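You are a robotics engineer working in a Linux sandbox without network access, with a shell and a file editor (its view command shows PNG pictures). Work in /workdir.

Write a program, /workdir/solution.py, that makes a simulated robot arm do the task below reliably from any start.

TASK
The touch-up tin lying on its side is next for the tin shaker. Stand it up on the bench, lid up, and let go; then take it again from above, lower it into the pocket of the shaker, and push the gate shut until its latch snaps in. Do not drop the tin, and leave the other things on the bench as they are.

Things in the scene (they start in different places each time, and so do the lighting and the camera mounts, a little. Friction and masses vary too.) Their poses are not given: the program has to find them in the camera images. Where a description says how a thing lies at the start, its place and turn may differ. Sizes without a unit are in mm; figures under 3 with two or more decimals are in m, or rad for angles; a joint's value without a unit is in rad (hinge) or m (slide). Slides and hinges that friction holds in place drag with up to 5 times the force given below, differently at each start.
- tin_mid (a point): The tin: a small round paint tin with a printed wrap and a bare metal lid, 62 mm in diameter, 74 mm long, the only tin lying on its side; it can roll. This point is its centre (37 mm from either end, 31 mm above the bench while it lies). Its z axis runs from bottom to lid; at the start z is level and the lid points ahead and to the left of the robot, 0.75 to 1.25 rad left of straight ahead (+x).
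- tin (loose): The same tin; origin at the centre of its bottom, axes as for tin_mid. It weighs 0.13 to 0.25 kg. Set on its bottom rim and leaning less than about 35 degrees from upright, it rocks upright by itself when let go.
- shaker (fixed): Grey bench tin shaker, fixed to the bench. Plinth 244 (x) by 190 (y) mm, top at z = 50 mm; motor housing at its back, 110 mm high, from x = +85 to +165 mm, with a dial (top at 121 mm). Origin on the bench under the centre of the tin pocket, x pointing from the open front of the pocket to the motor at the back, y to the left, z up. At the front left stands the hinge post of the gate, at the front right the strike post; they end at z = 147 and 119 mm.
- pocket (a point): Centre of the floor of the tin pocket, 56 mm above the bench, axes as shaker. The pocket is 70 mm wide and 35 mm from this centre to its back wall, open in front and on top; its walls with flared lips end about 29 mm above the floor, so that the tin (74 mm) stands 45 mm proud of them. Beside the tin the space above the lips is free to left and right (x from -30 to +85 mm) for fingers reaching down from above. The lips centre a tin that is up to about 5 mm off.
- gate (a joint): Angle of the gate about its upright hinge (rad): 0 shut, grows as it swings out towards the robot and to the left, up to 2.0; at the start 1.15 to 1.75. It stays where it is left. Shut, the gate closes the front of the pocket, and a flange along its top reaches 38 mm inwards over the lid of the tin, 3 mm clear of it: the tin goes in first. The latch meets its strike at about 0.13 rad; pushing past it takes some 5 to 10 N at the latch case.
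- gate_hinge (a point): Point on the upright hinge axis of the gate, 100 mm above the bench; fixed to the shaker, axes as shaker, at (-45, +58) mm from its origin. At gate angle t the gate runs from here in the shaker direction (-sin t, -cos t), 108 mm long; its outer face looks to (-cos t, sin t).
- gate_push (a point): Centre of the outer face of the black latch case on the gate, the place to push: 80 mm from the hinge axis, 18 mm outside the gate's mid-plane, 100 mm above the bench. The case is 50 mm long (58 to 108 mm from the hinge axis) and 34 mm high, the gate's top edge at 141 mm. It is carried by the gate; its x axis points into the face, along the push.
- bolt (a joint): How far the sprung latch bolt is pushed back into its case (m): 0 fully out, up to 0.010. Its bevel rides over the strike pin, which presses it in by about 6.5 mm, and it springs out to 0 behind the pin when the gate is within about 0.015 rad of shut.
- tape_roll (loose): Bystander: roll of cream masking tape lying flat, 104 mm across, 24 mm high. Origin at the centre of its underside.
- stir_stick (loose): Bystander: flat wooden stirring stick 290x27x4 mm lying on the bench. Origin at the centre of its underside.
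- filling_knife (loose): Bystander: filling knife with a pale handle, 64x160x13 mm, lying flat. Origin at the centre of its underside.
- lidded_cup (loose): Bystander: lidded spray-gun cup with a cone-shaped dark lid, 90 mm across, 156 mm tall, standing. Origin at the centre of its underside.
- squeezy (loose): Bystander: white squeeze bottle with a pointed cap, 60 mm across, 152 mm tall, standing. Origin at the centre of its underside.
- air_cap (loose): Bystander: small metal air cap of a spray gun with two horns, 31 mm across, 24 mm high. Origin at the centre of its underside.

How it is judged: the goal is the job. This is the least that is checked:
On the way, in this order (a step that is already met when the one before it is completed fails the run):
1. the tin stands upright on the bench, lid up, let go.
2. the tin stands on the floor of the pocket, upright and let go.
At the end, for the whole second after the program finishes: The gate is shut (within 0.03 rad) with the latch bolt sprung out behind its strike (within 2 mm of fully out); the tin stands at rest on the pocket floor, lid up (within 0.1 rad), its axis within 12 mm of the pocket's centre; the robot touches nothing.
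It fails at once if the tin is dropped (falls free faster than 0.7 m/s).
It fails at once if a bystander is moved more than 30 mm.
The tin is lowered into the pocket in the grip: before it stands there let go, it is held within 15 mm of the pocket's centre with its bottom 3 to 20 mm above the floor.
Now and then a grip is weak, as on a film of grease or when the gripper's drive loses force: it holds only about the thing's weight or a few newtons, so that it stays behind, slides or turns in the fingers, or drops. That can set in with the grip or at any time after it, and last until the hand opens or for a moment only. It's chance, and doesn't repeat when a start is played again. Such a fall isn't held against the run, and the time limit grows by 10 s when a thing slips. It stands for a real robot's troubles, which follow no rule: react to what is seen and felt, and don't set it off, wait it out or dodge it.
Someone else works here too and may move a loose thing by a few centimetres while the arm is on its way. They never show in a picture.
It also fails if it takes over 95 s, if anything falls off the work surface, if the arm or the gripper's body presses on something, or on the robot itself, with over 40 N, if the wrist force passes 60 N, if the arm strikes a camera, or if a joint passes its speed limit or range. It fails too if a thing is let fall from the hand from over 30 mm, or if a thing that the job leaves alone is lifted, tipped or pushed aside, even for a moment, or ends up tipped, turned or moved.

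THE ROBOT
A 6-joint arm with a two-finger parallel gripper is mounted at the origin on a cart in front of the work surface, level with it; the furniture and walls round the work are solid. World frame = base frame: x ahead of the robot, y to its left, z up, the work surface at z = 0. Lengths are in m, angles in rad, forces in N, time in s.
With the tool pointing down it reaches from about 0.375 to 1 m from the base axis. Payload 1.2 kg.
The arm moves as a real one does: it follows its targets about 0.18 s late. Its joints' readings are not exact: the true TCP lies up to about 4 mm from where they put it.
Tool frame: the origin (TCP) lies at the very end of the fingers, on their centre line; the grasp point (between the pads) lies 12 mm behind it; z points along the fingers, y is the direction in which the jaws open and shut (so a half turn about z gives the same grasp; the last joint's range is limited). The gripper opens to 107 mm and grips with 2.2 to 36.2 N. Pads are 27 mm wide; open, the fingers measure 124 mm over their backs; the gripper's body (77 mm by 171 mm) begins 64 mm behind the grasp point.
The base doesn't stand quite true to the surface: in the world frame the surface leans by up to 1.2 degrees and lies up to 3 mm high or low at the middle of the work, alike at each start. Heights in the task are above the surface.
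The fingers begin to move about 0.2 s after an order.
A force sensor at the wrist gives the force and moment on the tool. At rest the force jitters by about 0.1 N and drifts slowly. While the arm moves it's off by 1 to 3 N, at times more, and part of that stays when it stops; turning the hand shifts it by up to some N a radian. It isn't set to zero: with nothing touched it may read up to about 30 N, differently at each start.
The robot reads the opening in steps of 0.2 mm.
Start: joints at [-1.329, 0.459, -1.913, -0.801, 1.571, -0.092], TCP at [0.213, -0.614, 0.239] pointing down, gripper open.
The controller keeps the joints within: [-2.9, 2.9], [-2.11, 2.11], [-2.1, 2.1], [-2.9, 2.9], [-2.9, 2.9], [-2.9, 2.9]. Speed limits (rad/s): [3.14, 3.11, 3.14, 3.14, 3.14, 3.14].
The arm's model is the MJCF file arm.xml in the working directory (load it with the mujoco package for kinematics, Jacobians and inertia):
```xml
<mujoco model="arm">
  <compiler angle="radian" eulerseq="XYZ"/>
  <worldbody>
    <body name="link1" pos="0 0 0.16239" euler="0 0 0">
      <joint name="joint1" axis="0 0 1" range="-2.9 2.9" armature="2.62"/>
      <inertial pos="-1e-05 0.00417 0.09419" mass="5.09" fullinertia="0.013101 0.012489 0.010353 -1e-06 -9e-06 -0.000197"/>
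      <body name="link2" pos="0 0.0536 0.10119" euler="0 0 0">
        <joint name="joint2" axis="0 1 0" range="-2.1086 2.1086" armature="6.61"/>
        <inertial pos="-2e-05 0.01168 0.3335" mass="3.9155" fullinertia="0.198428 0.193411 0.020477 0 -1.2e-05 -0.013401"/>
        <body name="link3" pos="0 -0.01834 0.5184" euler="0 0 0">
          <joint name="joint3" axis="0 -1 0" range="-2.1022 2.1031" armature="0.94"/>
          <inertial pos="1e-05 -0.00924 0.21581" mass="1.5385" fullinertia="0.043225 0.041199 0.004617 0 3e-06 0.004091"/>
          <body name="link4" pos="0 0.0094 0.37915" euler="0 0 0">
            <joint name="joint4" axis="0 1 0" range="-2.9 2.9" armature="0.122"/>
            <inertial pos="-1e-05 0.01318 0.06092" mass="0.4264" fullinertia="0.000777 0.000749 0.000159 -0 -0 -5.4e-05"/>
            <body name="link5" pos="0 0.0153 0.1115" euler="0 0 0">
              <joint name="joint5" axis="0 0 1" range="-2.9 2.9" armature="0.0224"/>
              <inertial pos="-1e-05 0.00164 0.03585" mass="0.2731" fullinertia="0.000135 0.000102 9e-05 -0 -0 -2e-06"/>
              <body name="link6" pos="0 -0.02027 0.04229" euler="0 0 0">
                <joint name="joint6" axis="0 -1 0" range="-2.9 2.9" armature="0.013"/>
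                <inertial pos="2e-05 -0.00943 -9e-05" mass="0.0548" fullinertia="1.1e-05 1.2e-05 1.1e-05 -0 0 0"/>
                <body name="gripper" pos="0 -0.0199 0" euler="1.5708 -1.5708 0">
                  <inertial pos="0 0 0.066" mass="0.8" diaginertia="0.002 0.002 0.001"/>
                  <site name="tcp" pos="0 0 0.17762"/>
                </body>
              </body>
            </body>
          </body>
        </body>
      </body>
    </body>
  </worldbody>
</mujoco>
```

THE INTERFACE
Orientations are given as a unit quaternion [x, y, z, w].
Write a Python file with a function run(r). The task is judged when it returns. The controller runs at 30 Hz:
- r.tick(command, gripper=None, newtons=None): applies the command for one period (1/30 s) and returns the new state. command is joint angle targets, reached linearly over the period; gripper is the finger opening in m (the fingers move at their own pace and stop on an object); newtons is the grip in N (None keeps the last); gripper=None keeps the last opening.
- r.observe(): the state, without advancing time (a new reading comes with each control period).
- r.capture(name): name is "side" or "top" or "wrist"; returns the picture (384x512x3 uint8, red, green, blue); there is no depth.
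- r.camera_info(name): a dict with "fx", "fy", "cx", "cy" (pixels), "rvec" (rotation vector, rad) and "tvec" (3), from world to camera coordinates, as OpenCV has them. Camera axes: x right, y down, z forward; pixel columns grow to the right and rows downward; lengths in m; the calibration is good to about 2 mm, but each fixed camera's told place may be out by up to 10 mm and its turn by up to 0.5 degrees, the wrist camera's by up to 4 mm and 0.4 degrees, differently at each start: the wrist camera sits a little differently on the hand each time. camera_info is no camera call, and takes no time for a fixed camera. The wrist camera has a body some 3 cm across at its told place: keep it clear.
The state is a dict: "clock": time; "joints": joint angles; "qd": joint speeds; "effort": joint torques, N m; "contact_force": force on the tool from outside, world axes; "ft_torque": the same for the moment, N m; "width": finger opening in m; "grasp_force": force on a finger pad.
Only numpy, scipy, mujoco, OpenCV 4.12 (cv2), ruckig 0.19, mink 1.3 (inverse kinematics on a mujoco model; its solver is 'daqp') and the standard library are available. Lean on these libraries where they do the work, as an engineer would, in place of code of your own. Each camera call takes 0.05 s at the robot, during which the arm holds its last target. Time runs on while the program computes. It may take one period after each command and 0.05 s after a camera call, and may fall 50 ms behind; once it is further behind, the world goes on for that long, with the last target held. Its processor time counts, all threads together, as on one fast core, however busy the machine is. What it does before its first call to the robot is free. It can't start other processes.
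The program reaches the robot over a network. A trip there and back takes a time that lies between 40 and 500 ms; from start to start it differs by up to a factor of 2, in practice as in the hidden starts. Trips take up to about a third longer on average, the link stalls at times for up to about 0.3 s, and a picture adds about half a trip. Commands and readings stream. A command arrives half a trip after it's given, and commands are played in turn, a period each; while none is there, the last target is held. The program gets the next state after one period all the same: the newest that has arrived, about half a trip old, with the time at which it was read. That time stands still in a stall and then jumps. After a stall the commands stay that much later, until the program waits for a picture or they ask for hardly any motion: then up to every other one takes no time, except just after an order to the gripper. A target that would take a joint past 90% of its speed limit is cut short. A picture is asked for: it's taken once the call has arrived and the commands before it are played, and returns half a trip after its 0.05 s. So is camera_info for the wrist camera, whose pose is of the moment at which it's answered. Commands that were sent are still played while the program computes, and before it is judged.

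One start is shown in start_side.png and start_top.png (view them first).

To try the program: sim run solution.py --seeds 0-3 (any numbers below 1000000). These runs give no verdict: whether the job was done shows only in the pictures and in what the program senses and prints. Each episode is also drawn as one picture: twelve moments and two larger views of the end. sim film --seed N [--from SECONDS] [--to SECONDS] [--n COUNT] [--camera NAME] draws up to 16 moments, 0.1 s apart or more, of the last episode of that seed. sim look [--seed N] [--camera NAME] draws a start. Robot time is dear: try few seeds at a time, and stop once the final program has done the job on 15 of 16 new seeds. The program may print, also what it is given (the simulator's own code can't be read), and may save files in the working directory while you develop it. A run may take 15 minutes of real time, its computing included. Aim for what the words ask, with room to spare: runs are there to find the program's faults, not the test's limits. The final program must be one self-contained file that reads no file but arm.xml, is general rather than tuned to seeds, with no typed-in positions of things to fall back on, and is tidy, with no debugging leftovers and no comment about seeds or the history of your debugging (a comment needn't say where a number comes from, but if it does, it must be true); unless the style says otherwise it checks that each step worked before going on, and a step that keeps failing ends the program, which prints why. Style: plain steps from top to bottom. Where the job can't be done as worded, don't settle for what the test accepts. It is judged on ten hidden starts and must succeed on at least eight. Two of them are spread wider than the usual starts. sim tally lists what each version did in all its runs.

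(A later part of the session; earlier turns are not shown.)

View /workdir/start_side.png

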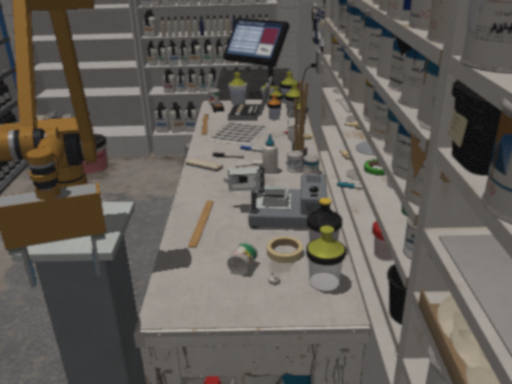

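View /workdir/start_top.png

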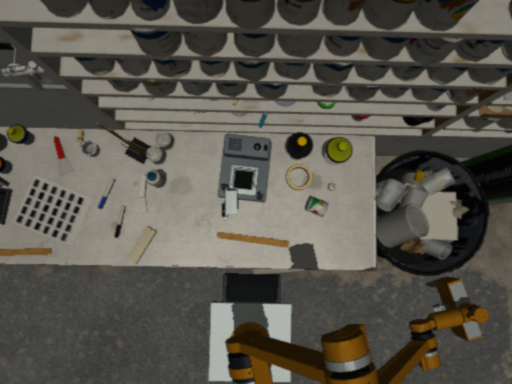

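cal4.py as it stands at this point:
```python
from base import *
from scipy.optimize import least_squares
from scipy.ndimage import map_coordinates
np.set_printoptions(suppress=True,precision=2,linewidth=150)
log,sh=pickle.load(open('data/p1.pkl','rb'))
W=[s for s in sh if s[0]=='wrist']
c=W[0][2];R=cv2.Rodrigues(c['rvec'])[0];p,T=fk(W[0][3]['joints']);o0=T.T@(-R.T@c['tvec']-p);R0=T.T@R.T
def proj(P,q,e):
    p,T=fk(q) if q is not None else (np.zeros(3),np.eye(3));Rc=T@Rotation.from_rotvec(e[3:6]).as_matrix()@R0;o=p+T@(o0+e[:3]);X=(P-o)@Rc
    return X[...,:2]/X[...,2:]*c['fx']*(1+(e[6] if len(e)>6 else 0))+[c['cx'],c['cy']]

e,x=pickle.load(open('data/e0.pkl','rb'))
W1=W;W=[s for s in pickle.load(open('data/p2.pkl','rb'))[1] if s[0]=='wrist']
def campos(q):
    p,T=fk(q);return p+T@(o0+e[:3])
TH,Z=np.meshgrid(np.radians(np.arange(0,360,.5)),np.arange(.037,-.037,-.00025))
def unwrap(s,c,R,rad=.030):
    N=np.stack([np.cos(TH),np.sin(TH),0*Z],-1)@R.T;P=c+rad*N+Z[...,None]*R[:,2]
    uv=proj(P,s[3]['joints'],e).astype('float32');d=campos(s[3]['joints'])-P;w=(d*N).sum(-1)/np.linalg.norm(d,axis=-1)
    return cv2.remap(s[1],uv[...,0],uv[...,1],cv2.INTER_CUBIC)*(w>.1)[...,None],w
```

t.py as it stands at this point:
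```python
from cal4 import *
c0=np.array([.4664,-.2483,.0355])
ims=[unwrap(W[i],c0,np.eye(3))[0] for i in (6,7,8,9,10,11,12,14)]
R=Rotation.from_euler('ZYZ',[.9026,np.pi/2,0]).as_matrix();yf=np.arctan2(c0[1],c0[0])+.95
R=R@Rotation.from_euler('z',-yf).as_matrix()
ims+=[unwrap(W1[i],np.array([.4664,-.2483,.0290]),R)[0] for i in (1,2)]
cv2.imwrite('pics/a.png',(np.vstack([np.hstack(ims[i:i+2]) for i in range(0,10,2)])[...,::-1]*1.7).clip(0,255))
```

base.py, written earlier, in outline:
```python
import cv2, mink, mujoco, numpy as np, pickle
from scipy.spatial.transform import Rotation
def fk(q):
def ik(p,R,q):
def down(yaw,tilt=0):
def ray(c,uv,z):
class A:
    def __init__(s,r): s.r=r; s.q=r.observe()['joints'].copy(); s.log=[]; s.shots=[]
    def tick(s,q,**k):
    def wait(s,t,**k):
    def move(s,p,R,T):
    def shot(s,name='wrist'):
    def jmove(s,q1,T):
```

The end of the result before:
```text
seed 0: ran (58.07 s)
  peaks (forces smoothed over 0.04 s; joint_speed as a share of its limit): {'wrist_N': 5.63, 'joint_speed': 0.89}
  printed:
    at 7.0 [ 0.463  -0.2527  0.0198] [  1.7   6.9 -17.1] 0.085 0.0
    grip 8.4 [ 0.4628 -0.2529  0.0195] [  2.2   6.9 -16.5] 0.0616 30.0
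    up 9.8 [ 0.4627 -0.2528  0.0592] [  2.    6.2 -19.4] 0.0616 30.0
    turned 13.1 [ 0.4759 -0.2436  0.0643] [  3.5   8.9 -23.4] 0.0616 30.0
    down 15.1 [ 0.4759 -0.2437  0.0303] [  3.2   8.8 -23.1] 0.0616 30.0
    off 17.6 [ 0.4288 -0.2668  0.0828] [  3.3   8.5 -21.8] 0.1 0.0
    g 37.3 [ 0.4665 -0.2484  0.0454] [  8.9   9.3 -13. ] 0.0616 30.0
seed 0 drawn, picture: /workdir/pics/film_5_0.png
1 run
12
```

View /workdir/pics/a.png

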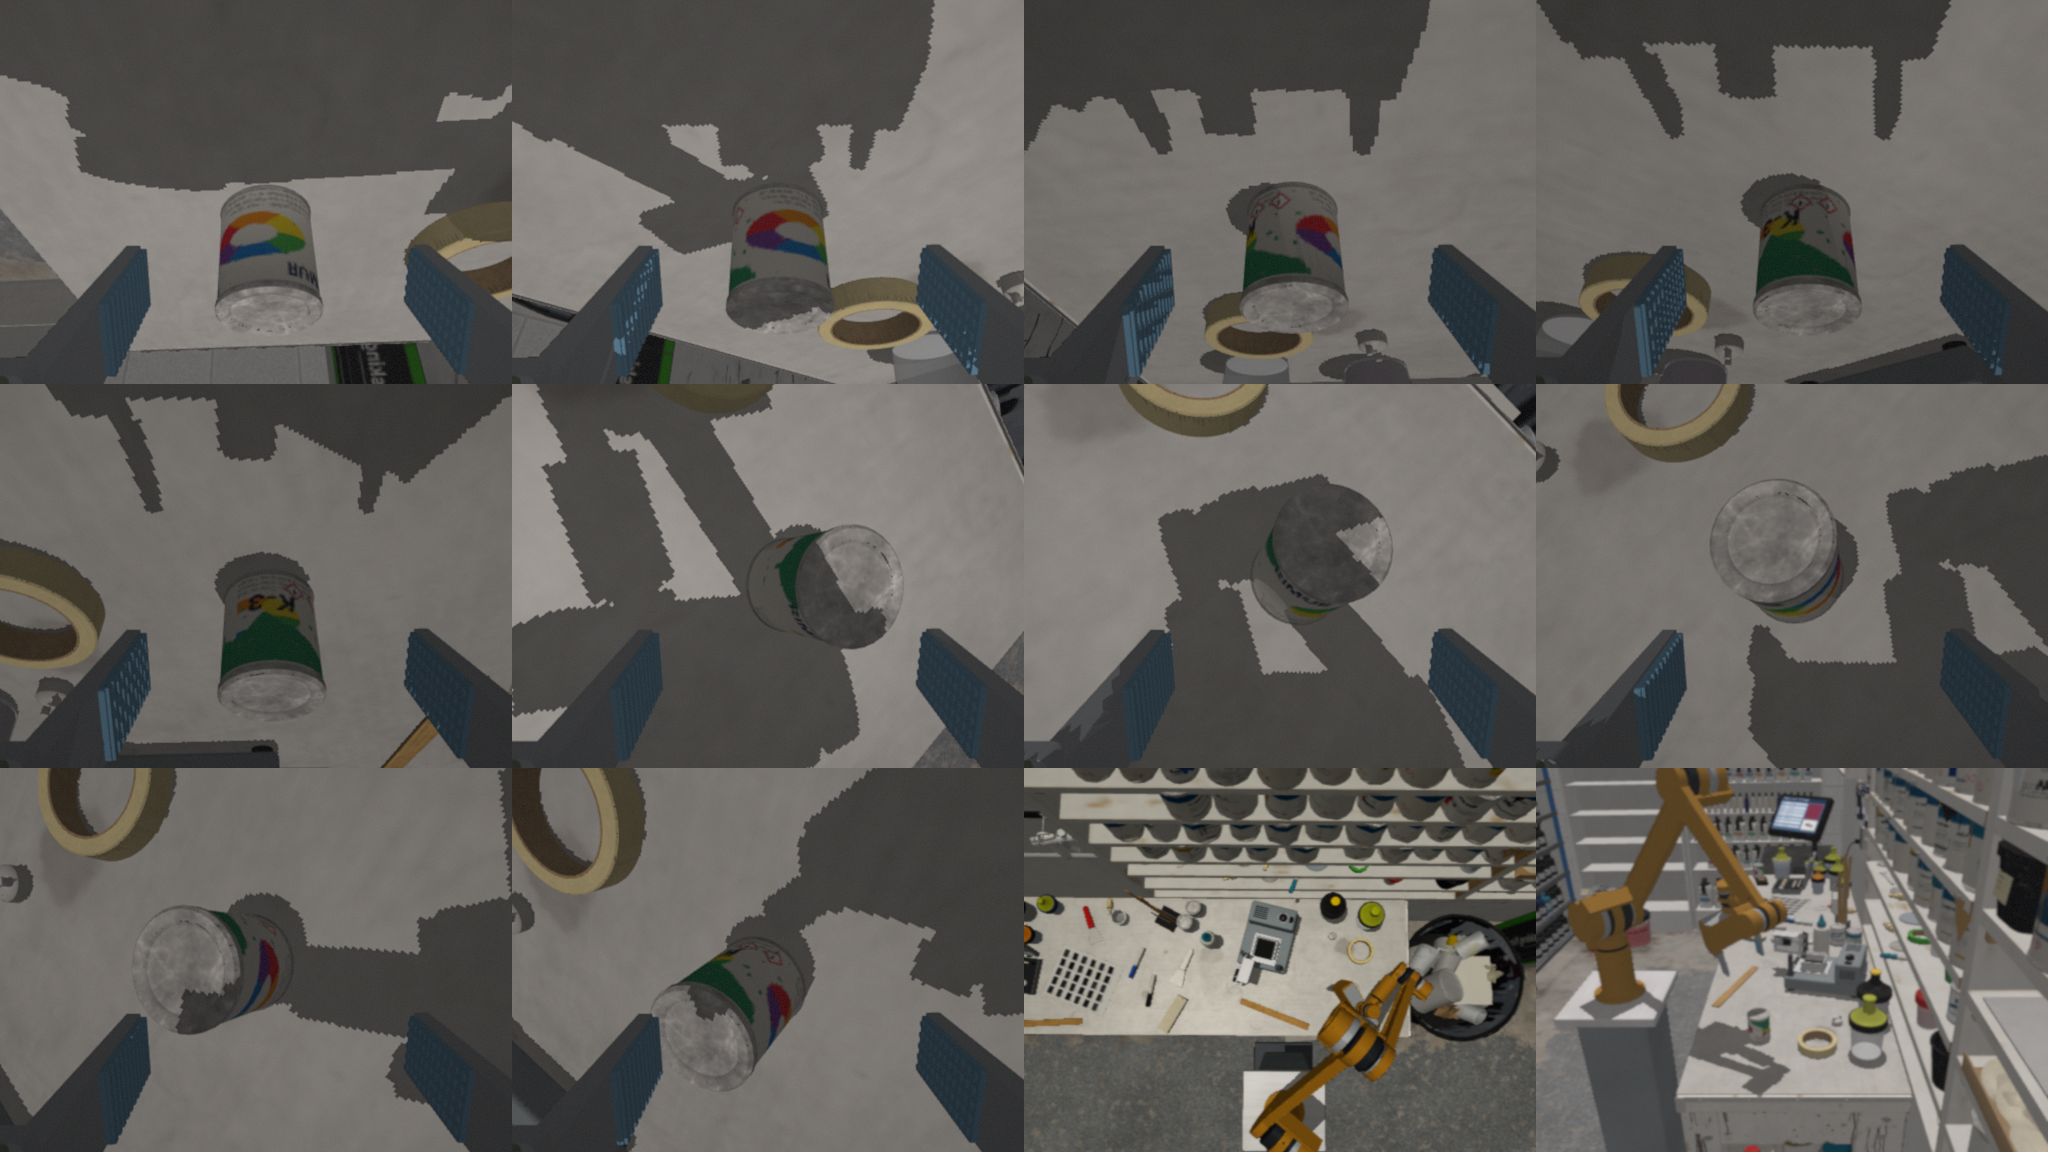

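```bash
cd /workdir; cat > t.py <<'E'
from cal4 import *
import cal4
from scipy.optimize import minimize
W3=[s for s in pickle.load(open('data/p3.pkl','rb'))[1]][-12:-2]
def chroma(im):
    f=im.astype('float32');f=f/(np.array([1.04,1,.96],'float32'))+4;return f/f.sum(-1,keepdims=True)*3-1
views=W3[:5]+[W[i] for i in (6,7,8,9,10,11,12,13,14)]
def un(s,c,R,rad):
    t,w=unwrap(s,c,R,rad);w=np.clip(w-.2,0,1)**2;w[:26]=0;w[-30:]=0;return chroma(t),w,t
def allv(v):
    R=Rotation.from_rotvec([v[2]*.01,v[3]*.01,0]).as_matrix();c=np.array([.4664+v[0]*.001,-.2483+v[1]*.001,.0355]);rad=.03+v[4]*.001
    R2=R@Rotation.from_euler('z',v[7]*.01).as_matrix()
    return [un(s,c,R,rad) for s in views[:5]]+[un(s,c+[v[5]*.001,v[6]*.001,0],R2,rad) for s in views[5:]]
def res(v):
    U=allv(v);C=np.array([cv2.GaussianBlur(u[0],(0,0),3)[::4,::4] for u in U]);w=np.array([u[1][::4,::4] for u in U])[...,None]
    m=(C*w).sum(0)/(w.sum(0)+1e-9);return ((C-m)*np.sqrt(w)).ravel()
v=np.zeros(8)
for it in range(5):
    r0=res(v);J=np.array([(res(v+.15*d)-res(v-.15*d))/.3 for d in np.eye(8)]).T;v-=np.linalg.lstsq(J,r0,rcond=None)[0];print(v,r0@r0)
U=allv(v);w=np.array([u[1]**2 for u in U])[...,None]
T=np.array([u[2]/(u[2].max(-1,keepdims=True)+1.)*255 for u in U]);m=(T*w).sum(0)/(w.sum(0)+1e-12)
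C=(np.array([u[0] for u in U])*w).sum(0)/(w.sum(0)+1e-12)
raw=(np.array([u[2] for u in U])*w).sum(0)/(w.sum(0)+1e-12)
pickle.dump((C,v),open('data/tex.pkl','wb'))
cv2.imwrite('pics/a.png',cv2.resize(np.vstack([m,raw*2,U[4][2]*2.+U[0][2]*2.])[...,::-1].clip(0,255).astype('uint8'),None,fx=2,fy=2))
ims=[]
for s in W3[:4]+[W[6],W[9]]:
    R=Rotation.from_rotvec([v[2]*.01,v[3]*.01,0]).as_matrix();c0=np.array([.4664+v[0]*.001,-.2483+v[1]*.001,.0355]);th=np.linspace(0,6.28,70)
    im=(cv2.resize(s[1][:,:,::-1],None,fx=3,fy=3)*1.4).clip(0,255).astype('uint8')
    for z in (-.037,.037):
        for p in (proj(c0+np.c_[.031*np.cos(th),.031*np.sin(th),z+0*th]@R.T,s[3]['joints'],e)+.5)*3: cv2.circle(im,tuple(p.astype(int)),1,(0,0,255))
    ims.append(cv2.getRectSubPix(im,(560,560),tuple(proj(c0,s[3]['joints'],e)*3)))
cv2.imwrite('pics/b.png',np.vstack([np.hstack(ims[:3]),np.hstack(ims[3:])]))
E
python t.py
```

View /workdir/pics/a.png

View /workdir/pics/b.png

```text
[-0.36  0.18  0.41  0.46  0.02 -0.07 -0.23 -0.17] 11.852587480117645
[-0.57  0.26  0.76  0.57 -0.   -0.05 -0.3  -0.37] 10.366567989917485
[-0.68  0.3   1.    0.45 -0.02 -0.02 -0.32 -0.46] 10.007526212541725
[-0.73  0.31  1.16  0.26 -0.04  0.   -0.32 -0.45] 9.864439666063692
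[-0.76  0.31  1.27  0.07 -0.04  0.03 -0.32 -0.55] 9.782241033245688
```

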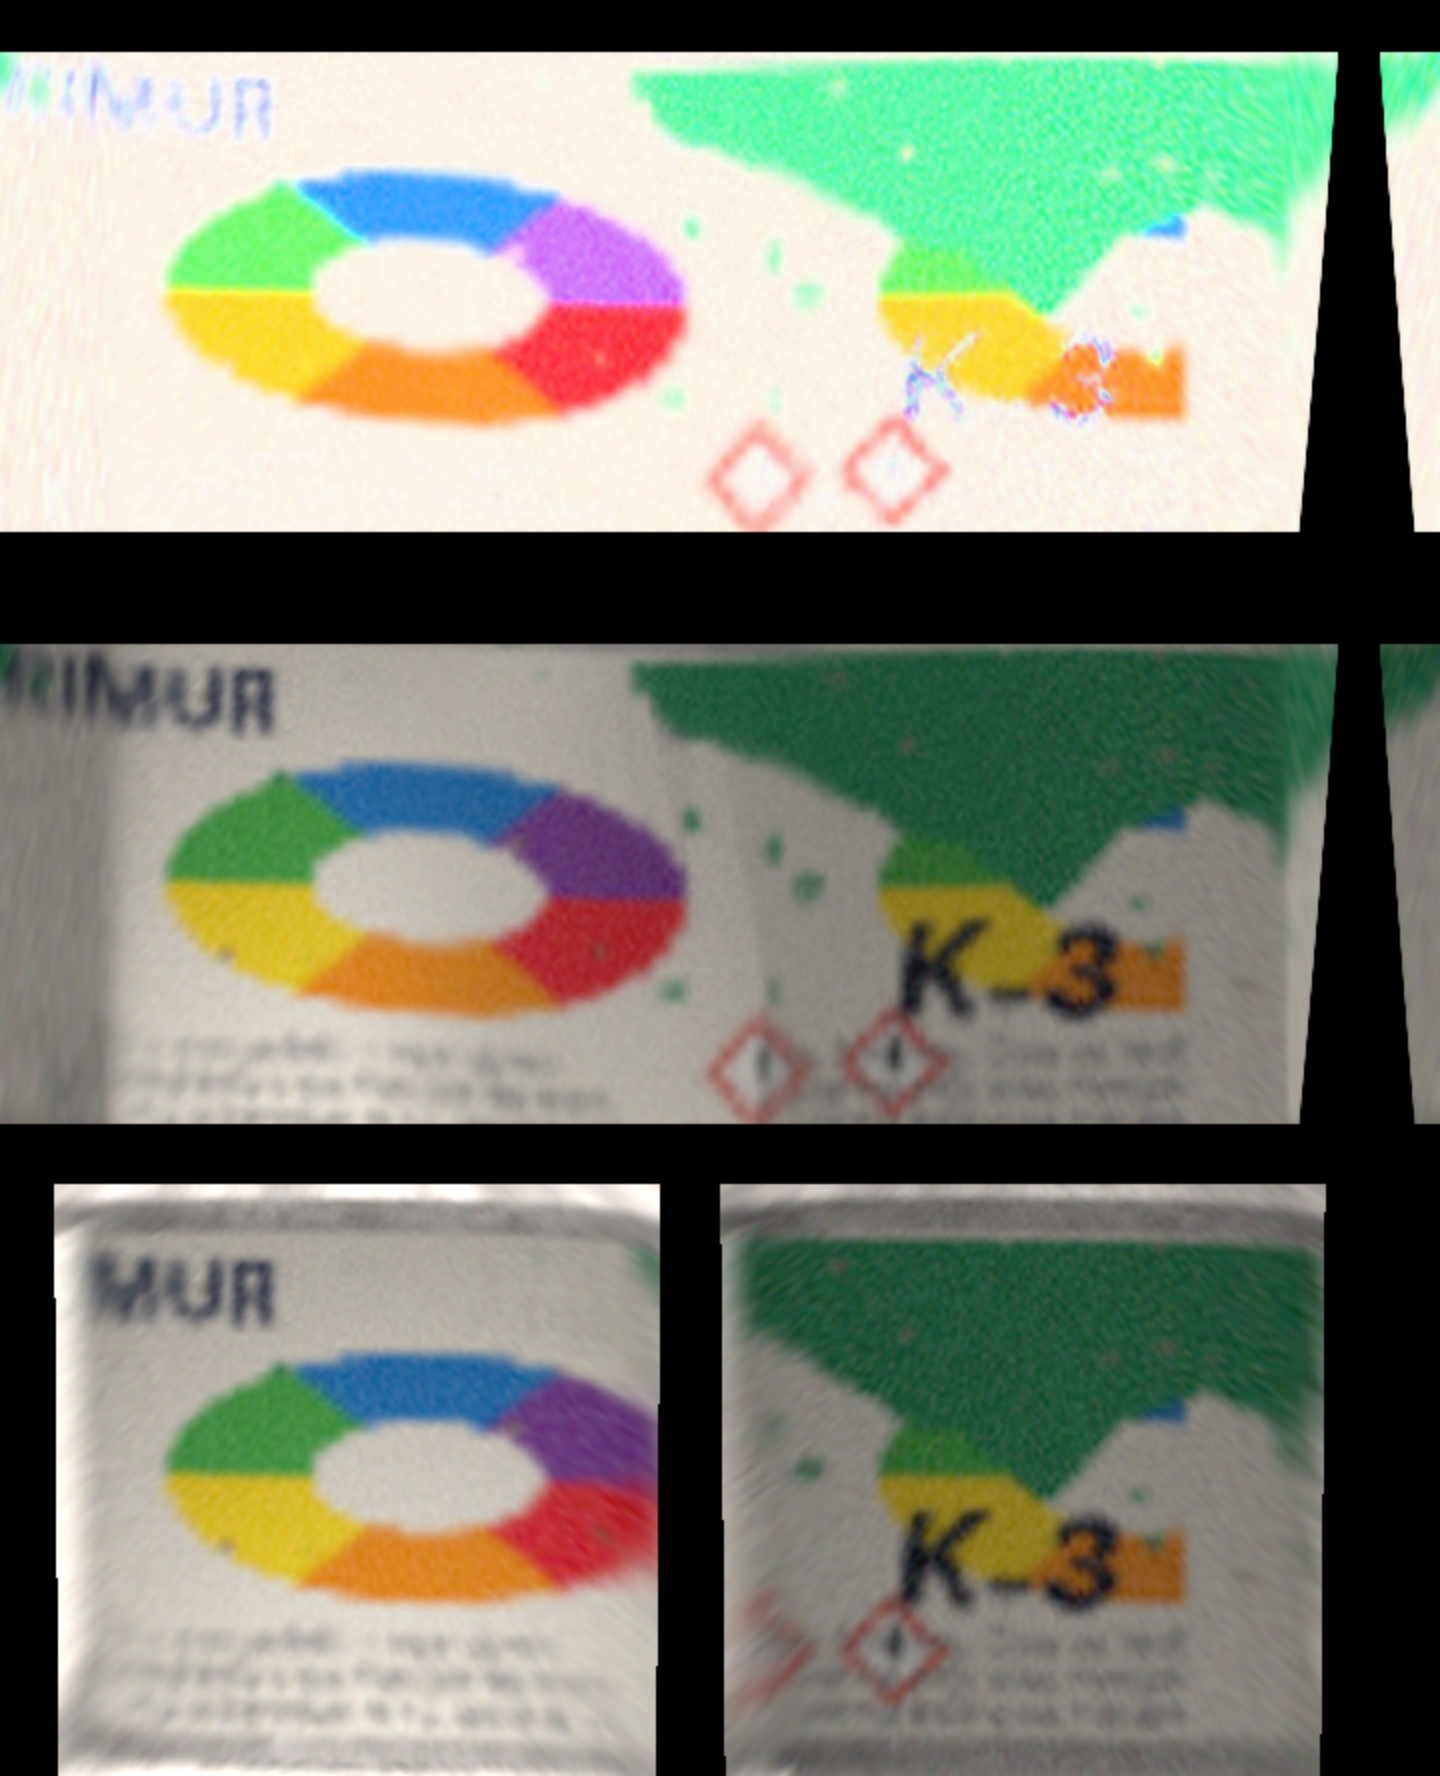

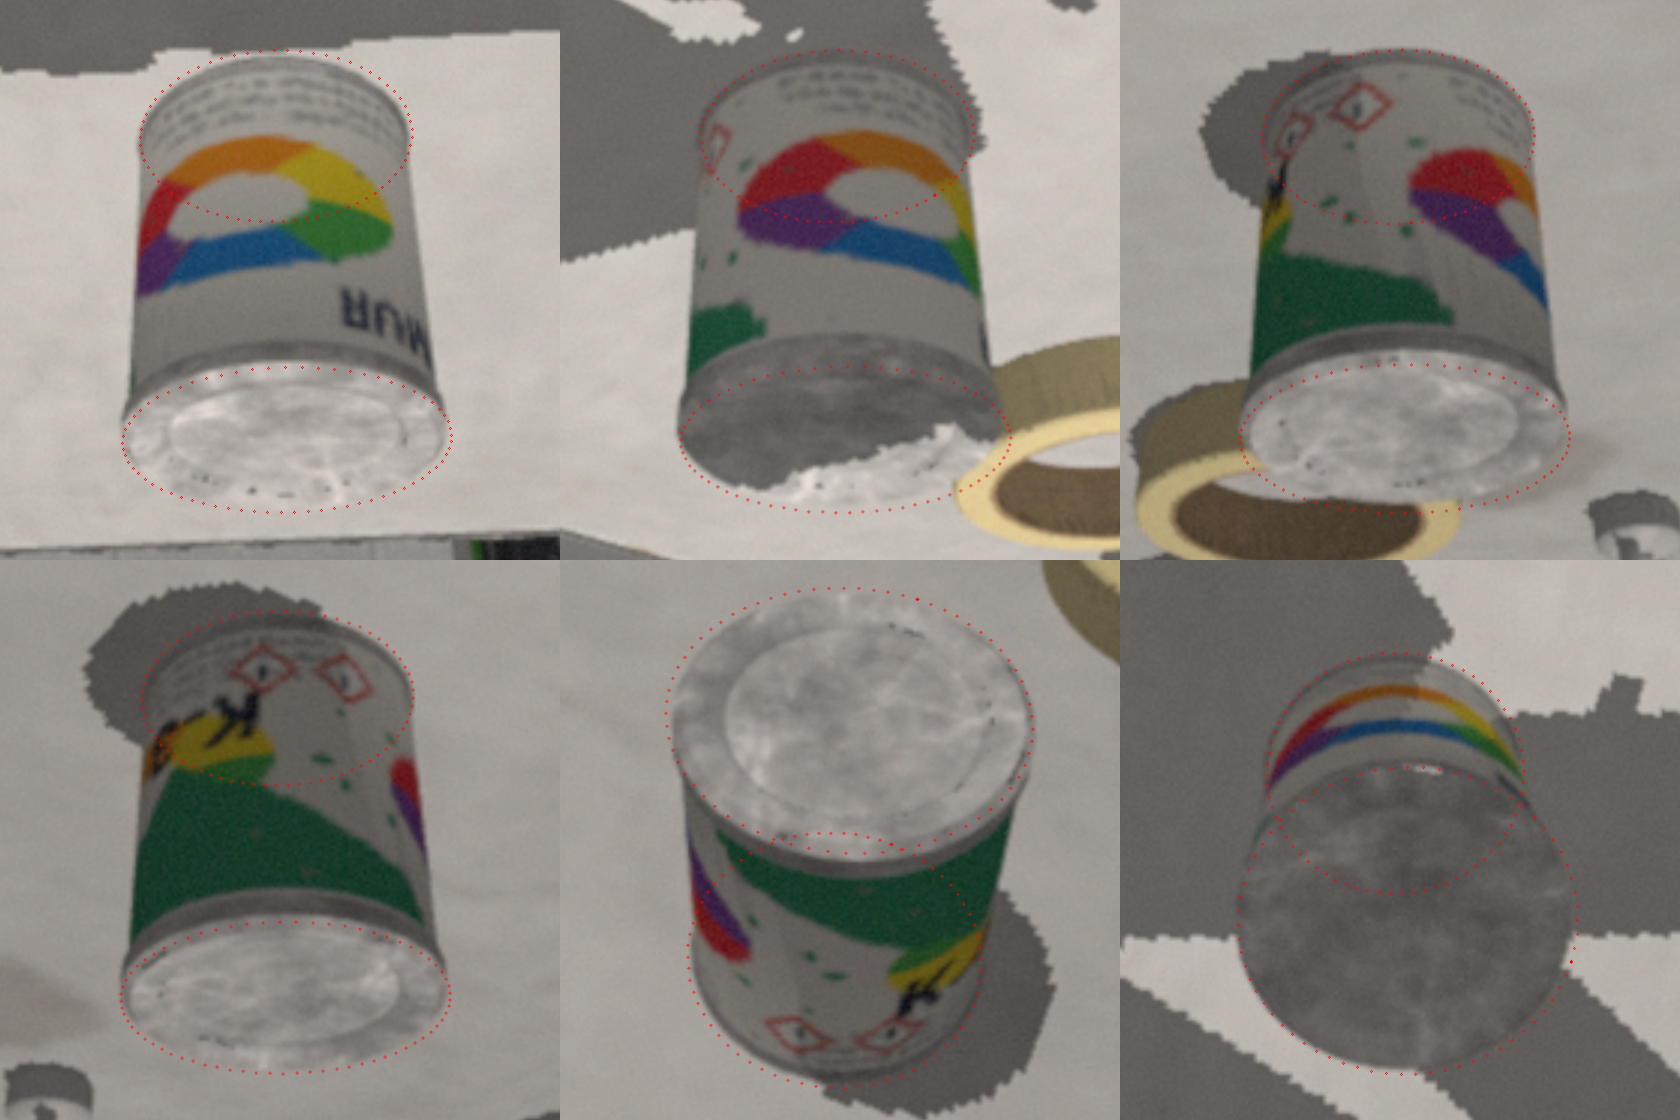

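```bash
cd /workdir; cat > solution.py <<'E'
"""Stand the touch-up tin up, load it into the shaker and latch the gate.

The top camera finds the shaker and the tin roughly. The wrist camera, calibrated on the
finger pads, then measures the pocket (by its black floor), the tin (by its coloured print,
which shadows do not hide) and the gate (by its black latch case).

A hand pose is (x, y, z, yaw, tilt, roll): the grasp point, the heading of the camera's side
of the hand, how far the hand leans to that side, and how far it is rolled about the heading.
"""
from dataclasses import dataclass
from itertools import product

import cv2
import mink
import mujoco
import numpy as np
import ruckig
from scipy.interpolate import CubicSpline
from scipy.ndimage import gaussian_filter1d, map_coordinates
from scipy.optimize import approx_fprime, least_squares
from scipy.spatial.transform import Rotation

PERIOD = 1 / 30
UP = np.array([0.0, 0.0, 1.0])

# Arm and hand
JOINT_SPEED = np.array([1.2, 1.2, 1.4, 1.9, 1.9, 1.9])
JOINT_RANGE = np.array([2.8, 2.05, 2.05, 2.85, 2.85, 2.45])  # joint 6: camera clear of the wrist
GRASP_DEPTH = 0.012
FINGER_HALF_WIDTH = 0.0135
WIDE_OPEN, OPEN, SQUEEZE = 0.107, 0.084, 0.050
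GRIP_FORCE = 20.0
PAD_HALF_WIDTH, PAD_THICKNESS, PAD_TIP, PAD_ROOT = 0.0121, 0.0029, -0.0026, -0.0476

# Tin
TIN_RADIUS, TIN_HALF_LENGTH, WRAP_RADIUS, LID_RIM = 0.031, 0.037, 0.030, 0.031
GOOD_MATCH = 0.8

# Shaker, in its own frame
FLOOR_HEIGHT, FLOOR_HALF_SIZE = 0.056, 0.0354
HINGE = np.array([-0.045, 0.058, 0.0])
PUSH_RADIUS, CASE_FACE = 0.080, 0.018
SHAKER_BOXES = np.array([
    [[-0.079, -0.095, 0], [0.165, 0.095, 0.056]],    # plinth
    [[0.085, -0.095, 0], [0.165, 0.095, 0.121]],     # motor
    [[-0.035, -0.045, 0], [0.045, 0.045, 0.085]],    # pocket walls
    [[-0.070, -0.088, 0], [-0.038, -0.058, 0.119]],  # strike post
    [[-0.058, 0.045, 0], [-0.032, 0.085, 0.147]],    # hinge post
    [[-0.160, -0.020, 0], [-0.050, 0.130, 0.141]],   # open gate
])

# Space that the arm keeps out of when it leans the hand, whatever stands there
LOW_THINGS, TALL_THINGS, BACK_STRIP = 0.024, 0.156, 0.68

LOAD_TILT = 0.17  # leans the hand so that its camera sees the print of a standing tin
LOAD_GRIP = 0.017  # grasp point above the centre of a standing tin


class Setback(Exception):
    """A step did not work, but may if it is tried again."""


class Failure(Exception):
    """The job cannot be finished."""


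# ---------------------------------------------------------------- geometry

def turn(axes, angles):
    return Rotation.from_euler(axes, angles).as_matrix()


def heading(vector):
    return np.arctan2(vector[1], vector[0])


def hand(point, yaw, tilt=0.0, roll=0.0):
    return np.array([*point, yaw, tilt, roll])


def shifted(pose, offset):
    return pose + np.r_[offset, 0, 0, 0]


def hand_axes(pose):
    return turn("ZXY", pose[[3, 5, 4]]) * [1, -1, -1]


def backed_off(pose, distance):
    return shifted(pose, -distance * hand_axes(pose)[:, 2])


@dataclass
class Frame:
    origin: np.ndarray
    axes: np.ndarray

    def to_world(self, points):
        return self.origin + np.asarray(points) @ self.axes.T

    def to_local(self, points):
        return (np.asarray(points) - self.origin) @ self.axes

    def __matmul__(self, inner):
        return Frame(self.to_world(inner.origin), self.axes @ inner.axes)

    def seen_from(self, other):
        return Frame(other.to_local(self.origin), other.axes.T @ self.axes)

    def nudged(self, step):
        """Moved by step[:3] and turned about its origin by the rotation vector step[3:]."""
        return Frame(self.origin + step[:3], cv2.Rodrigues(step[3:])[0] @ self.axes)

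    @property
    def yaw(self):
        return heading(self.axes[:, 0])


def tool_frame(pose):
    axes = hand_axes(pose)
    return Frame(pose[:3] + GRASP_DEPTH * axes[:, 2], axes)


def lean(tin):
    return np.arccos(np.clip(tin.axes[2, 2], -1, 1))


def lowest_point(tin):
    angle = lean(tin)
    return tin.origin[2] - TIN_HALF_LENGTH * abs(np.cos(angle)) - TIN_RADIUS * np.sin(angle)


def latch_point(shaker, angle, along, out, height):
    """Point given along the gate from its hinge, outside its mid-plane and above the bench."""
    sin, cos = np.sin(angle), np.cos(angle)
    parts = np.broadcast_arrays(-along * sin - out * cos, -along * cos + out * sin, height)
    return shaker.to_world(HINGE + np.stack(parts, -1))


# ---------------------------------------------------------------- pictures

@dataclass
class View:
    image: np.ndarray
    lens: dict
    camera: Frame
    tool: Frame = None
    width: float = None

    def project(self, points):
        local = self.camera.to_local(points)
        focal, centre = [self.lens["fx"], self.lens["fy"]], [self.lens["cx"], self.lens["cy"]]
        return local[..., :2] / local[..., 2:] * focal + centre

    def sample(self, image, points):
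        pixels = self.project(points).astype(np.float32)
        return cv2.remap(image, pixels, None, cv2.INTER_LINEAR)

    def brightness(self):
        return self.image.astype(np.float32).mean(axis=2)

    def colour(self):
        rgb = cv2.GaussianBlur(self.image.astype(np.float32), (0, 0), 0.6) + 4
        tint = np.median((rgb / rgb.mean(axis=2, keepdims=True))[::4, ::4], axis=(0, 1))
        return chroma(rgb / tint)

    def unblocked(self):
        """1 where the picture is not filled by the fingers or the gripper's body."""
        mask = np.ones(self.image.shape[:2], np.float32)
        if self.tool is not None:
            half = self.width / 2
            for side in (-1, 1):
                corners = product((-0.015, 0.015), (side * (half - 0.001), side * (half + 0.012)),
                                  (0.001, -0.07))
                pixels = self.project(self.tool.to_world(list(corners)))
                cv2.fillConvexPoly(mask, cv2.convexHull(pixels.round().astype(np.int32)), 0)
        return mask


def chroma(rgb):
    """Two colour coordinates that are zero for grey, in light and in shadow alike."""
    share = rgb / rgb.sum(axis=-1, keepdims=True)
    return (share @ np.array([[1.5, 0.87], [-1.5, 0.87], [0, -1.74]])).astype(np.float32)


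def camera_frame(info):
    rotation = cv2.Rodrigues(np.asarray(info["rvec"], float))[0]
    return Frame(-rotation.T @ info["tvec"], rotation.T)


def fixed_view(r, name):
    info = r.camera_info(name)
    return View(r.capture(name), info, camera_frame(info))


def fit_edges(feature, outline, spread):
    """Find the parameters for which the pixel segments outline(parameters) lie on edges.

    The feature rises to the right of each segment as seen in the picture. Returns the
    parameters and the share of the outline that has an edge on it.
    """
    def points_and_normals(parameters):
        start, end = np.moveaxis(outline(parameters), 1, 0)
        normals = (end - start)[:, ::-1] * [-1, 1] / np.linalg.norm(end - start, axis=1)[:, None]
        points = start + np.linspace(0.15, 0.85, 16)[:, None, None] * (end - start)
        return points, normals

    scaled = np.zeros(len(spread))
    for reach in (14, 6, 3, 3):
        points, normals = points_and_normals(scaled * spread)
        offsets = np.arange(-reach, reach + 0.1, 0.25)
        probes = points + offsets[:, None, None, None] * normals
        profiles = map_coordinates(feature, [probes[..., 1], probes[..., 0]], order=1, mode="nearest")
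        best = gaussian_filter1d(profiles, 3, axis=0, order=1).argmax(axis=0)
        edges = points + offsets[best][..., None] * normals

        def residuals(x):
            points, normals = points_and_normals(x * spread)
            return np.r_[((edges - points) * normals).sum(axis=-1).ravel(), x]

        result = least_squares(residuals, scaled, loss="soft_l1", f_scale=0.5, max_nfev=12)
        scaled = result.x
    return scaled * spread, np.mean(np.abs(result.fun[:-len(spread)]) < 1.2)


def calibrate_mount(view):
    """The wrist camera's true place on the hand, from where it sees the blue finger pads."""
    told = view.camera.seen_from(view.tool)
    segments = []
    for side in (-1, 1):
        face, back = side * view.width / 2, side * (view.width / 2 + PAD_THICKNESS)
        x = PAD_HALF_WIDTH
        rim = np.array([(x, face, PAD_TIP), (-x, face, PAD_TIP), (-x, face, PAD_ROOT),
                        (-x, back, PAD_ROOT), (x, back, PAD_ROOT), (x, back, PAD_TIP)])
        segments += [rim[[i, (i + 1) % 6][::-side]] for i in (0, 1, 3, 4, 5)]
    rgb = view.image.astype(np.float32) + 8
    blueness = cv2.GaussianBlur(np.log(rgb[..., 2] / rgb[..., 0]), (0, 0), 0.8)

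    def outline(step):
        return View(view.image, view.lens, told.nudged(step)).project(np.array(segments))

    step, support = fit_edges(blueness, outline, np.repeat([0.002, 0.003], 3))
    if support < 0.6:
        raise Setback("the wrist camera does not show the finger pads where they should be")
    return told.nudged(step)


# ---------------------------------------------------------------- seeing the shaker

def match_shaker(view, around, reach, yaws, margin):
    """Match the black floor, its bright surround and `margin` of the plinth and bench."""
    step = 0.003
    size = round((0.05 + margin) / step)
    cells = np.arange(-size - round(reach / step), size + round(reach / step) + 1) * step
    grid = np.stack(np.meshgrid(cells, cells, [0.0], indexing="ij"), -1)[:, :, 0]
    plan = view.sample(np.log(view.brightness() + 20), grid + [*around[:2], FLOOR_HEIGHT])
    middle = slice(len(cells) // 2 - size, len(cells) // 2 + size + 1)
    matches = []
    for yaw in yaws:
        x, y, _ = np.moveaxis(grid[middle, middle] @ turn("z", yaw), -1, 0)
        ring = np.maximum(abs(x), abs(y))
        shade = np.select([ring < FLOOR_HALF_SIZE, ring < 0.052, (x > -0.079) & (abs(y) < 0.095)],
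                          [0.0, 1.0, 0.65], 1.05).astype(np.float32)
        scores = cv2.matchTemplate(plan, cv2.GaussianBlur(shade, (0, 0), 1), cv2.TM_CCOEFF_NORMED)
        _, score, _, (column, row) = cv2.minMaxLoc(scores)
        matches.append((score, Frame(grid[row + size, column + size] + [*around[:2], 0], turn("z", yaw))))
    score, shaker = max(matches, key=lambda match: match[0])
    if score < 0.5:
        raise Setback("the shaker is not in the picture")
    return shaker


def measure_shaker(view, rough):
    """The shaker's frame from the four edges of the pocket floor, seen from above."""
    rough = match_shaker(view, rough.origin, 0.04, rough.yaw + np.array([-0.08, 0, 0.08]), 0.0)
    half = FLOOR_HALF_SIZE
    corners = np.array([(x * half, y * half, FLOOR_HEIGHT) for x, y in ((1, 1), (-1, 1), (-1, -1), (1, -1))])
    segments = np.stack([corners, np.roll(corners, -1, axis=0)], axis=1)

    def moved(step):
        return rough.nudged(np.r_[step[:3], 0, 0, step[3]])

    brightness = view.brightness()
    floor = np.median(view.sample(brightness, rough.to_world(segments * [0.6, 0.6, 1])))
    step, support = fit_edges(np.minimum(brightness, 2 * floor + 35),
                              lambda step: view.project(moved(step).to_world(segments)),
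                              np.array([0.01, 0.01, 0.004, 0.1]))
    if support < 0.7 or abs(step[2]) > 0.015:
        raise Setback("the edges of the pocket floor are not clear")
    return moved(step)


def measure_gate(view, shaker):
    """The gate angle at which the latch case's outline is darkest against what lies round it."""
    angles = np.arange(-0.1, 2.05, 0.004)[:, None]
    along = np.linspace(0.062, 0.104, 12)
    shade = np.log(view.brightness() + 15)

    def line(out, height, along=along):
        points = latch_point(shaker, angles, along, out, height)
        return np.where(view.sample(view.unblocked(), points) > 0.99, view.sample(shade, points), np.nan)

    def typical(values):
        return np.ma.median(np.ma.masked_invalid(values), axis=1).filled(np.nan)

    inside = np.max([typical(line(out, height)) for out, height in
                     ((CASE_FACE - 0.001, 0.083), (CASE_FACE, 0.1), (CASE_FACE, 0.117), (0.009, 0.117))], axis=0)
    outside = typical(line(CASE_FACE + 0.001, 0.083))
    contrast = np.nan_to_num(outside - inside)
    if contrast.max() < 0.2:
        raise Setback("the latch case is not in the picture")
    return angles[contrast.argmax(), 0]


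# ---------------------------------------------------------------- seeing the tin

def draw_wrap():
    """Chroma of the tin's print, unrolled: 2 columns a degree, 4 rows a mm from the bottom."""
    white, splash, red, orange = (170, 170, 170), (32, 98, 64), (182, 39, 50), (210, 122, 35)
    wheel = [(101, 49, 128), (33, 103, 172), (63, 148, 66), (214, 190, 41), orange, red]
    wrap = np.full((296, 720, 3), white, np.uint8)

    def pixels(points):
        return np.round((np.array(points) + [0, 37]) * [2, 4]).astype(np.int32)

    def draw_wheel(centre, sectors):
        for sector in sectors:
            arc = np.radians(np.linspace(60 * sector, 60 * sector + 60, 10))
            edge = np.c_[65.3 * np.cos(arc), 15.6 * np.sin(arc)]
            cv2.fillPoly(wrap, [pixels(np.r_[edge, 0.455 * edge[::-1]] + [centre, 0])], wheel[sector])

    draw_wheel(106.5, range(6))
    draw_wheel(285.3, (2, 3, 4))
    wrap[:, 593:] = white
    cv2.fillPoly(wrap, [pixels([
        (158, 29.3), (159, 25.7), (164, 23), (172, 20), (190, 16.7), (207, 12.5), (225, 7.3),
        (237, 5.7), (246, 2), (252, 0), (261, -2.5), (272, 3), (281, 7.5), (296, 10), (301, 10.8),
        (312, 8.5), (318, 7), (321, 2.6), (323, 10), (335, 15), (350, 20), (360, 26), (360, 29.3)])], splash)
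    for centre in (190, 224):
        diamond = np.array([(11.5, 0), (0, 6), (-11.5, 0), (0, -6)]) + [centre, -22]
        cv2.polylines(wrap, [pixels(diamond)], True, (175, 95, 95), 3)
    lettering = [[(231, -5), (228, -16)], [(243, -5), (232, -10), (239, -16)],
                 [(267, -7), (276, -7), (272, -11), (277, -13), (272, -16), (264, -15)]]
    cv2.polylines(wrap, [pixels(stroke) for stroke in lettering], False, white, 6)
    return cv2.GaussianBlur(chroma(wrap.astype(np.float32)), (0, 0), 2.5)


WRAP = draw_wrap()


def render_tin(tin, eye, points):
    """Chroma that the tin shows along the rays from the eye through the points."""
    ox, oy, oz = tin.to_local(eye).astype(np.float32)
    dx, dy, dz = np.moveaxis((points - eye).astype(np.float32) @ tin.axes.astype(np.float32), -1, 0)
    a, b = dx * dx + dy * dy + 1e-12, ox * dx + oy * dy
    root = b * b - a * (ox * ox + oy * oy - WRAP_RADIUS ** 2)
    hit = (-b - np.sqrt(np.maximum(root, 0))) / a
    rim = (-b - np.sqrt(np.maximum(root + a * (TIN_RADIUS ** 2 - WRAP_RADIUS ** 2), 0))) / a
    columns = cv2.phase(ox + hit * dx, oy + hit * dy, angleInDegrees=True) * 2
    rows = (oz + hit * dz + TIN_HALF_LENGTH) * 4000
    visible = (root > 0) & (hit > 0) & (oz + rim * dz < LID_RIM)
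    return cv2.remap(WRAP, columns, np.where(visible, rows, np.float32(-9)), cv2.INTER_LINEAR)


def facing_patch(view, colour, centre, reach, step):
    """A square of points round the centre that faces the camera, with their chroma and validity."""
    ray = centre - view.camera.origin
    across = np.cross(view.camera.axes[:, 1], ray)
    across /= np.linalg.norm(across)
    down = np.cross(ray, across) / np.linalg.norm(ray)
    cells = np.arange(-round(reach / step), round(reach / step) + 1) * step
    points = centre + cells[None, :, None] * across + cells[:, None, None] * down
    valid = view.sample(view.unblocked(), points)[..., None]
    blur = 0.4 * step * view.lens["fx"] / np.linalg.norm(ray)
    return points, view.sample(cv2.GaussianBlur(colour, (0, 0), blur), points) * valid, valid


def fit_tin(view, colour, tin, prior, steps):
    """Align the rendered print with the picture. Returns the tin and how alike the two are."""
    unit = np.repeat([0.001, 0.03], 3)
    for step in steps:
        points, seen, valid = facing_patch(view, colour, tin.origin, 0.054, step)
        seen = cv2.GaussianBlur(seen, (0, 0), 1.2).ravel()

        def drawn(tin):
            return cv2.GaussianBlur(render_tin(tin, view.camera.origin, points) * valid, (0, 0), 1.3).ravel()

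        model = drawn(tin)
        gain = np.clip(np.sqrt(seen[model != 0] @ seen[model != 0] / (model @ model + 1e-9)), 0.6, 1.2)

        def residuals(x):
            moved = tin.nudged(x * unit)
            return np.r_[(gain * drawn(moved) - seen) * step * 1500, prior(moved), x * 0.02]

        result = least_squares(residuals, np.zeros(6), lambda x: approx_fprime(x, residuals, step * 150),
                               method="lm", max_nfev=5, x_scale=1.0)
        tin = tin.nudged(result.x * unit)
    model = drawn(tin)
    near = cv2.dilate(np.abs(model).reshape(*valid.shape[:2], 2).sum(axis=2), np.ones((3, 3))) > 0.01
    energy = np.sum(seen[np.repeat(near.ravel(), 2)] ** 2) + 0.05 * (model @ model) + 1e-6 / step ** 2
    return tin, model @ seen / np.sqrt(energy * (model @ model) + 1e-9)


def resting(height=0.0, spread=0.004):
    """Prior for a tin that lies or stands at about the given height."""
    def prior(tin):
        lid = tin.axes[:, 2]
        tilt = lid[:2] if abs(lid[2]) > 0.7 else [lid[2], 0]
        return np.r_[(lowest_point(tin) - height) / spread, np.divide(tilt, 5 * spread)]
    return prior


def attitudes(headings, standing):
    """Orientations to search: lying with the lid towards these headings, and standing."""
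    spins = np.linspace(0, 2 * np.pi, 14, endpoint=False)
    slopes = [(yaw, np.pi / 2) for yaw in headings] + [(0, 0)] * standing
    return turn("ZYZ", [(*slope, spin) for slope in slopes for spin in spins])


ANY_ATTITUDE = attitudes(np.linspace(0, 2 * np.pi, 16, endpoint=False), standing=True)


def search_tin(view, around, reach, orientations, prior, steps):
    """The best match of the print within reach of a point, and how alike it is."""
    colour, step, size = view.colour(), 0.004, 13
    points, seen, _ = facing_patch(view, colour, around, reach + size * step, step)
    seen = cv2.GaussianBlur(seen, (0, 0), 0.8)
    energy = cv2.boxFilter((seen ** 2).sum(axis=2), -1, (2 * size - 3,) * 2, normalize=False)[size:-size, size:-size]
    middle = slice(len(points) // 2 - size, len(points) // 2 + size + 1)
    eye, matches = view.camera.origin, []
    for axes in orientations:
        model = cv2.GaussianBlur(render_tin(Frame(around, axes), eye, points[middle, middle]), (0, 0), 0.9)
        power = np.sum(model ** 2) + 1e-6
        scores = cv2.matchTemplate(seen, model, cv2.TM_CCORR) / np.sqrt(power * (energy + 0.3 * power + 0.3))
        _, score, _, (column, row) = cv2.minMaxLoc(scores)
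        ray = points[row + size, column + size] - eye
        matches.append((score, Frame(eye + ray * (around[2] - eye[2]) / ray[2], axes)))
    matches.sort(key=lambda match: -match[0])
    fits = [fit_tin(view, colour, tin, prior, steps[:1]) for _, tin in matches[:4]]
    return fit_tin(view, colour, max(fits, key=lambda fit: fit[1])[0], prior, steps)


def track_tin(view, expected, prior):
    """The tin near its expected pose, or None."""
    tin, likeness = fit_tin(view, view.colour(), expected, prior, (0.004, 0.002, 0.001))
    return tin if likeness > GOOD_MATCH + 0.08 else None
E
cat > off.py <<'E'
import pickle,time,sys,numpy as np,cv2
import solution as S
from solution import *
from base import fk
np.set_printoptions(suppress=True,precision=3,linewidth=150)
def mk(s,mount=None):
    n,im,c,st,q=s
    if n!='wrist': return View(im,c,camera_frame(c))
    t=Frame(*fk(st['joints']));return View(im,c,t@mount if mount else camera_frame(c),t,st['width'])
L=lambda k:pickle.load(open(f'data/p{k}.pkl','rb'))[1]
s1,s2,s3=L(1),L(2),L(3)
W1,W2,W3=[[s for s in x if s[0]=='wrist'] for x in (s1,s2,s3)]
def tm(f,*a):
    t=time.process_time();r=f(*a);print('   [%.0f ms]'%((time.process_time()-t)*1e3),end=' ');return r
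def show(t): return f'{t.origin*1000} lean {lean(t):.3f} az {heading(t.axes[:,2]):.3f} low {lowest_point(t)*1000:.1f} spin {t.yaw:.2f}'
if __name__=='__main__':
  for i in (0,5,7,8): m=tm(calibrate_mount,mk(W1[i]));print(m.origin*1000,Rotation.from_matrix(m.axes).as_rotvec()*1000)
  sh=tm(match_shaker,mk(s1[0]),np.array([.6,0,0]),.35,np.arange(-.6,.61,.06),.07);print(sh.origin,sh.yaw)
  for i in (5,6,7,9): s=tm(measure_shaker,mk(W1[i],m),sh);print(s.origin*1000,s.yaw)
  for i in (22,26,27): print(tm(measure_gate,mk(W2[i],m),s))
  for s_ in s1[:2]+s3[-2:]:
    t,l=tm(search_tin,mk(s_),np.array([.55,-.2,.031]),.3,ANY_ATTITUDE,resting(),(.004,.003));print(show(t),l)
  for w in W1[:5]+W2[:2]+W2[5:17]+W3[-10:]:
    t,l=tm(search_tin,mk(w,m),np.array([.48,-.23,.034]),.06,ANY_ATTITUDE,resting(),(.004,.002,.001));print(show(t),l)
E
OMP_NUM_THREADS=1 python off.py
```

```text
   [24 ms] [  72.639   -9.352 -156.342] [-205.41  -205.651 1564.96 ]
   [19 ms] [  72.472   -9.522 -156.414] [-205.153 -203.276 1565.533]
   [18 ms] [  72.51    -9.089 -156.508] [-203.319 -206.036 1566.204]
   [18 ms] [  72.744   -9.786 -156.263] [-208.998 -203.391 1566.219]
   [43 ms] [0.63  0.078 0.   ] -0.30000000000000027
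   [18 ms] [624.582  80.939  -3.386] -0.23572460796009195
   [18 ms] [622.811  80.271  -1.472] -0.24000551008218374
   [16 ms] [622.059  79.969  -0.581] -0.23957624649007037
   [19 ms] [622.234  80.077  -0.21 ] -0.23970149062876278
   [8 ms] 1.5520000000000014
   [7 ms] -0.02799999999999994
   [7 ms] 0.012000000000000094
   [513 ms] [ 471.064 -249.622   32.951] lean 1.564 az 0.885 low 1.7 spin -0.67 0.919977
   [520 ms] [ 462.805 -253.487   30.359] lean 1.575 az 0.952 low -0.8 spin -0.63 0.9118321
   [506 ms] [ 813.411 -214.574   41.83 ] lean 1.560 az -2.527 low 10.4 spin -0.94 0.58197576
   [509 ms] [ 465.296 -302.77    31.951] lean 1.564 az 1.572 low 0.7 spin 0.01 0.79683715
   [214 ms] [ 467.727 -248.212   30.902] lean 1.564 az 0.883 low -0.3 spin -0.67 0.9501563
   [218 ms] [ 467.9   -248.959   30.635] lean 1.569 az 0.884 low -0.4 spin -0.68 0.9568819
   [214 ms] [ 466.253 -249.113   31.304] lean 1.565 az 0.882 low 0.1 spin -0.68 0.94897604
   [230 ms] [ 467.507 -248.229   32.475] lean 1.559 az 0.882 low 1.0 spin -0.67 0.9495007
   [220 ms] [ 467.743 -248.997   30.261] lean 1.565 az 0.882 low -0.9 spin -0.68 0.95133525
   [226 ms] [ 468.82  -246.852   33.639] lean 1.556 az 0.889 low 2.1 spin -0.65 0.9432965
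   [238 ms] [ 486.951 -252.122   34.847] lean 1.566 az 1.279 low 3.7 spin -0.30 0.8593992
   [240 ms] [ 465.771 -248.722   35.726] lean 0.011 az -1.382 low -1.6 spin -0.01 0.94837004
   [228 ms] [ 465.02  -249.042   35.845] lean 0.007 az -1.553 low -1.4 spin -0.02 0.94673735
   [217 ms] [ 464.873 -248.323   38.522] lean 0.003 az -0.333 low 1.4 spin -0.02 0.91422707
   [228 ms] [ 464.758 -248.777   38.236] lean 0.002 az 2.462 low 1.2 spin -0.02 0.93483055
   [229 ms] [ 464.845 -248.885   38.208] lean 0.004 az -2.282 low 1.1 spin -0.02 0.9353995
   [225 ms] [ 465.997 -248.729   36.554] lean 0.004 az -3.042 low -0.6 spin -0.01 0.9266236
   [228 ms] [ 466.456 -248.579   35.026] lean 0.003 az -1.353 low -2.1 spin -0.03 0.92539114
   [234 ms] [ 466.333 -247.525   35.802] lean 0.012 az -1.795 low -1.6 spin -0.03 0.9374278
   [225 ms] [ 465.43  -247.084   36.644] lean 0.011 az -1.444 low -0.7 spin -0.01 0.9390374
   [226 ms] [ 465.35  -247.296   37.063] lean 0.009 az -1.377 low -0.2 spin -0.02 0.9339855
   [217 ms] [ 465.835 -249.619   36.276] lean 0.004 az -1.747 low -0.8 spin -0.02 0.83345205
   [232 ms] [ 465.542 -249.159   37.287] lean 0.001 az 2.320 low 0.3 spin -0.03 0.9188274
   [223 ms] [ 465.393 -248.675   37.174] lean 0.006 az 2.701 low 0.0 spin -0.01 0.95969814
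   [220 ms] [ 465.497 -249.496   35.466] lean 0.002 az 3.109 low -1.6 spin -0.02 0.95497006
   [226 ms] [ 466.101 -248.121   35.382] lean 0.012 az -2.069 low -2.0 spin -0.01 0.9515919
   [226 ms] [ 468.517 -246.27    34.416] lean 0.009 az -1.185 low -2.9 spin -0.02 0.9520322
   [229 ms] [ 467.655 -242.893   32.937] lean 0.002 az 1.667 low -4.1 spin -0.02 0.9538579
   [230 ms] [ 466.359 -243.674   38.851] lean 0.009 az -1.482 low 1.6 spin 1.20 0.9336646
   [227 ms] [ 464.502 -247.126   39.849] lean 0.013 az -2.324 low 2.4 spin 1.21 0.8746786
   [227 ms] [ 464.381 -249.061   35.516] lean 0.007 az -1.946 low -1.7 spin 1.24 0.88606787
   [230 ms] [ 465.659 -250.647   36.595] lean 0.021 az -1.750 low -1.0 spin 1.19 0.93326765
   [225 ms] [ 467.373 -249.109   35.808] lean 0.024 az -1.189 low -1.9 spin 1.21 0.94522923
```

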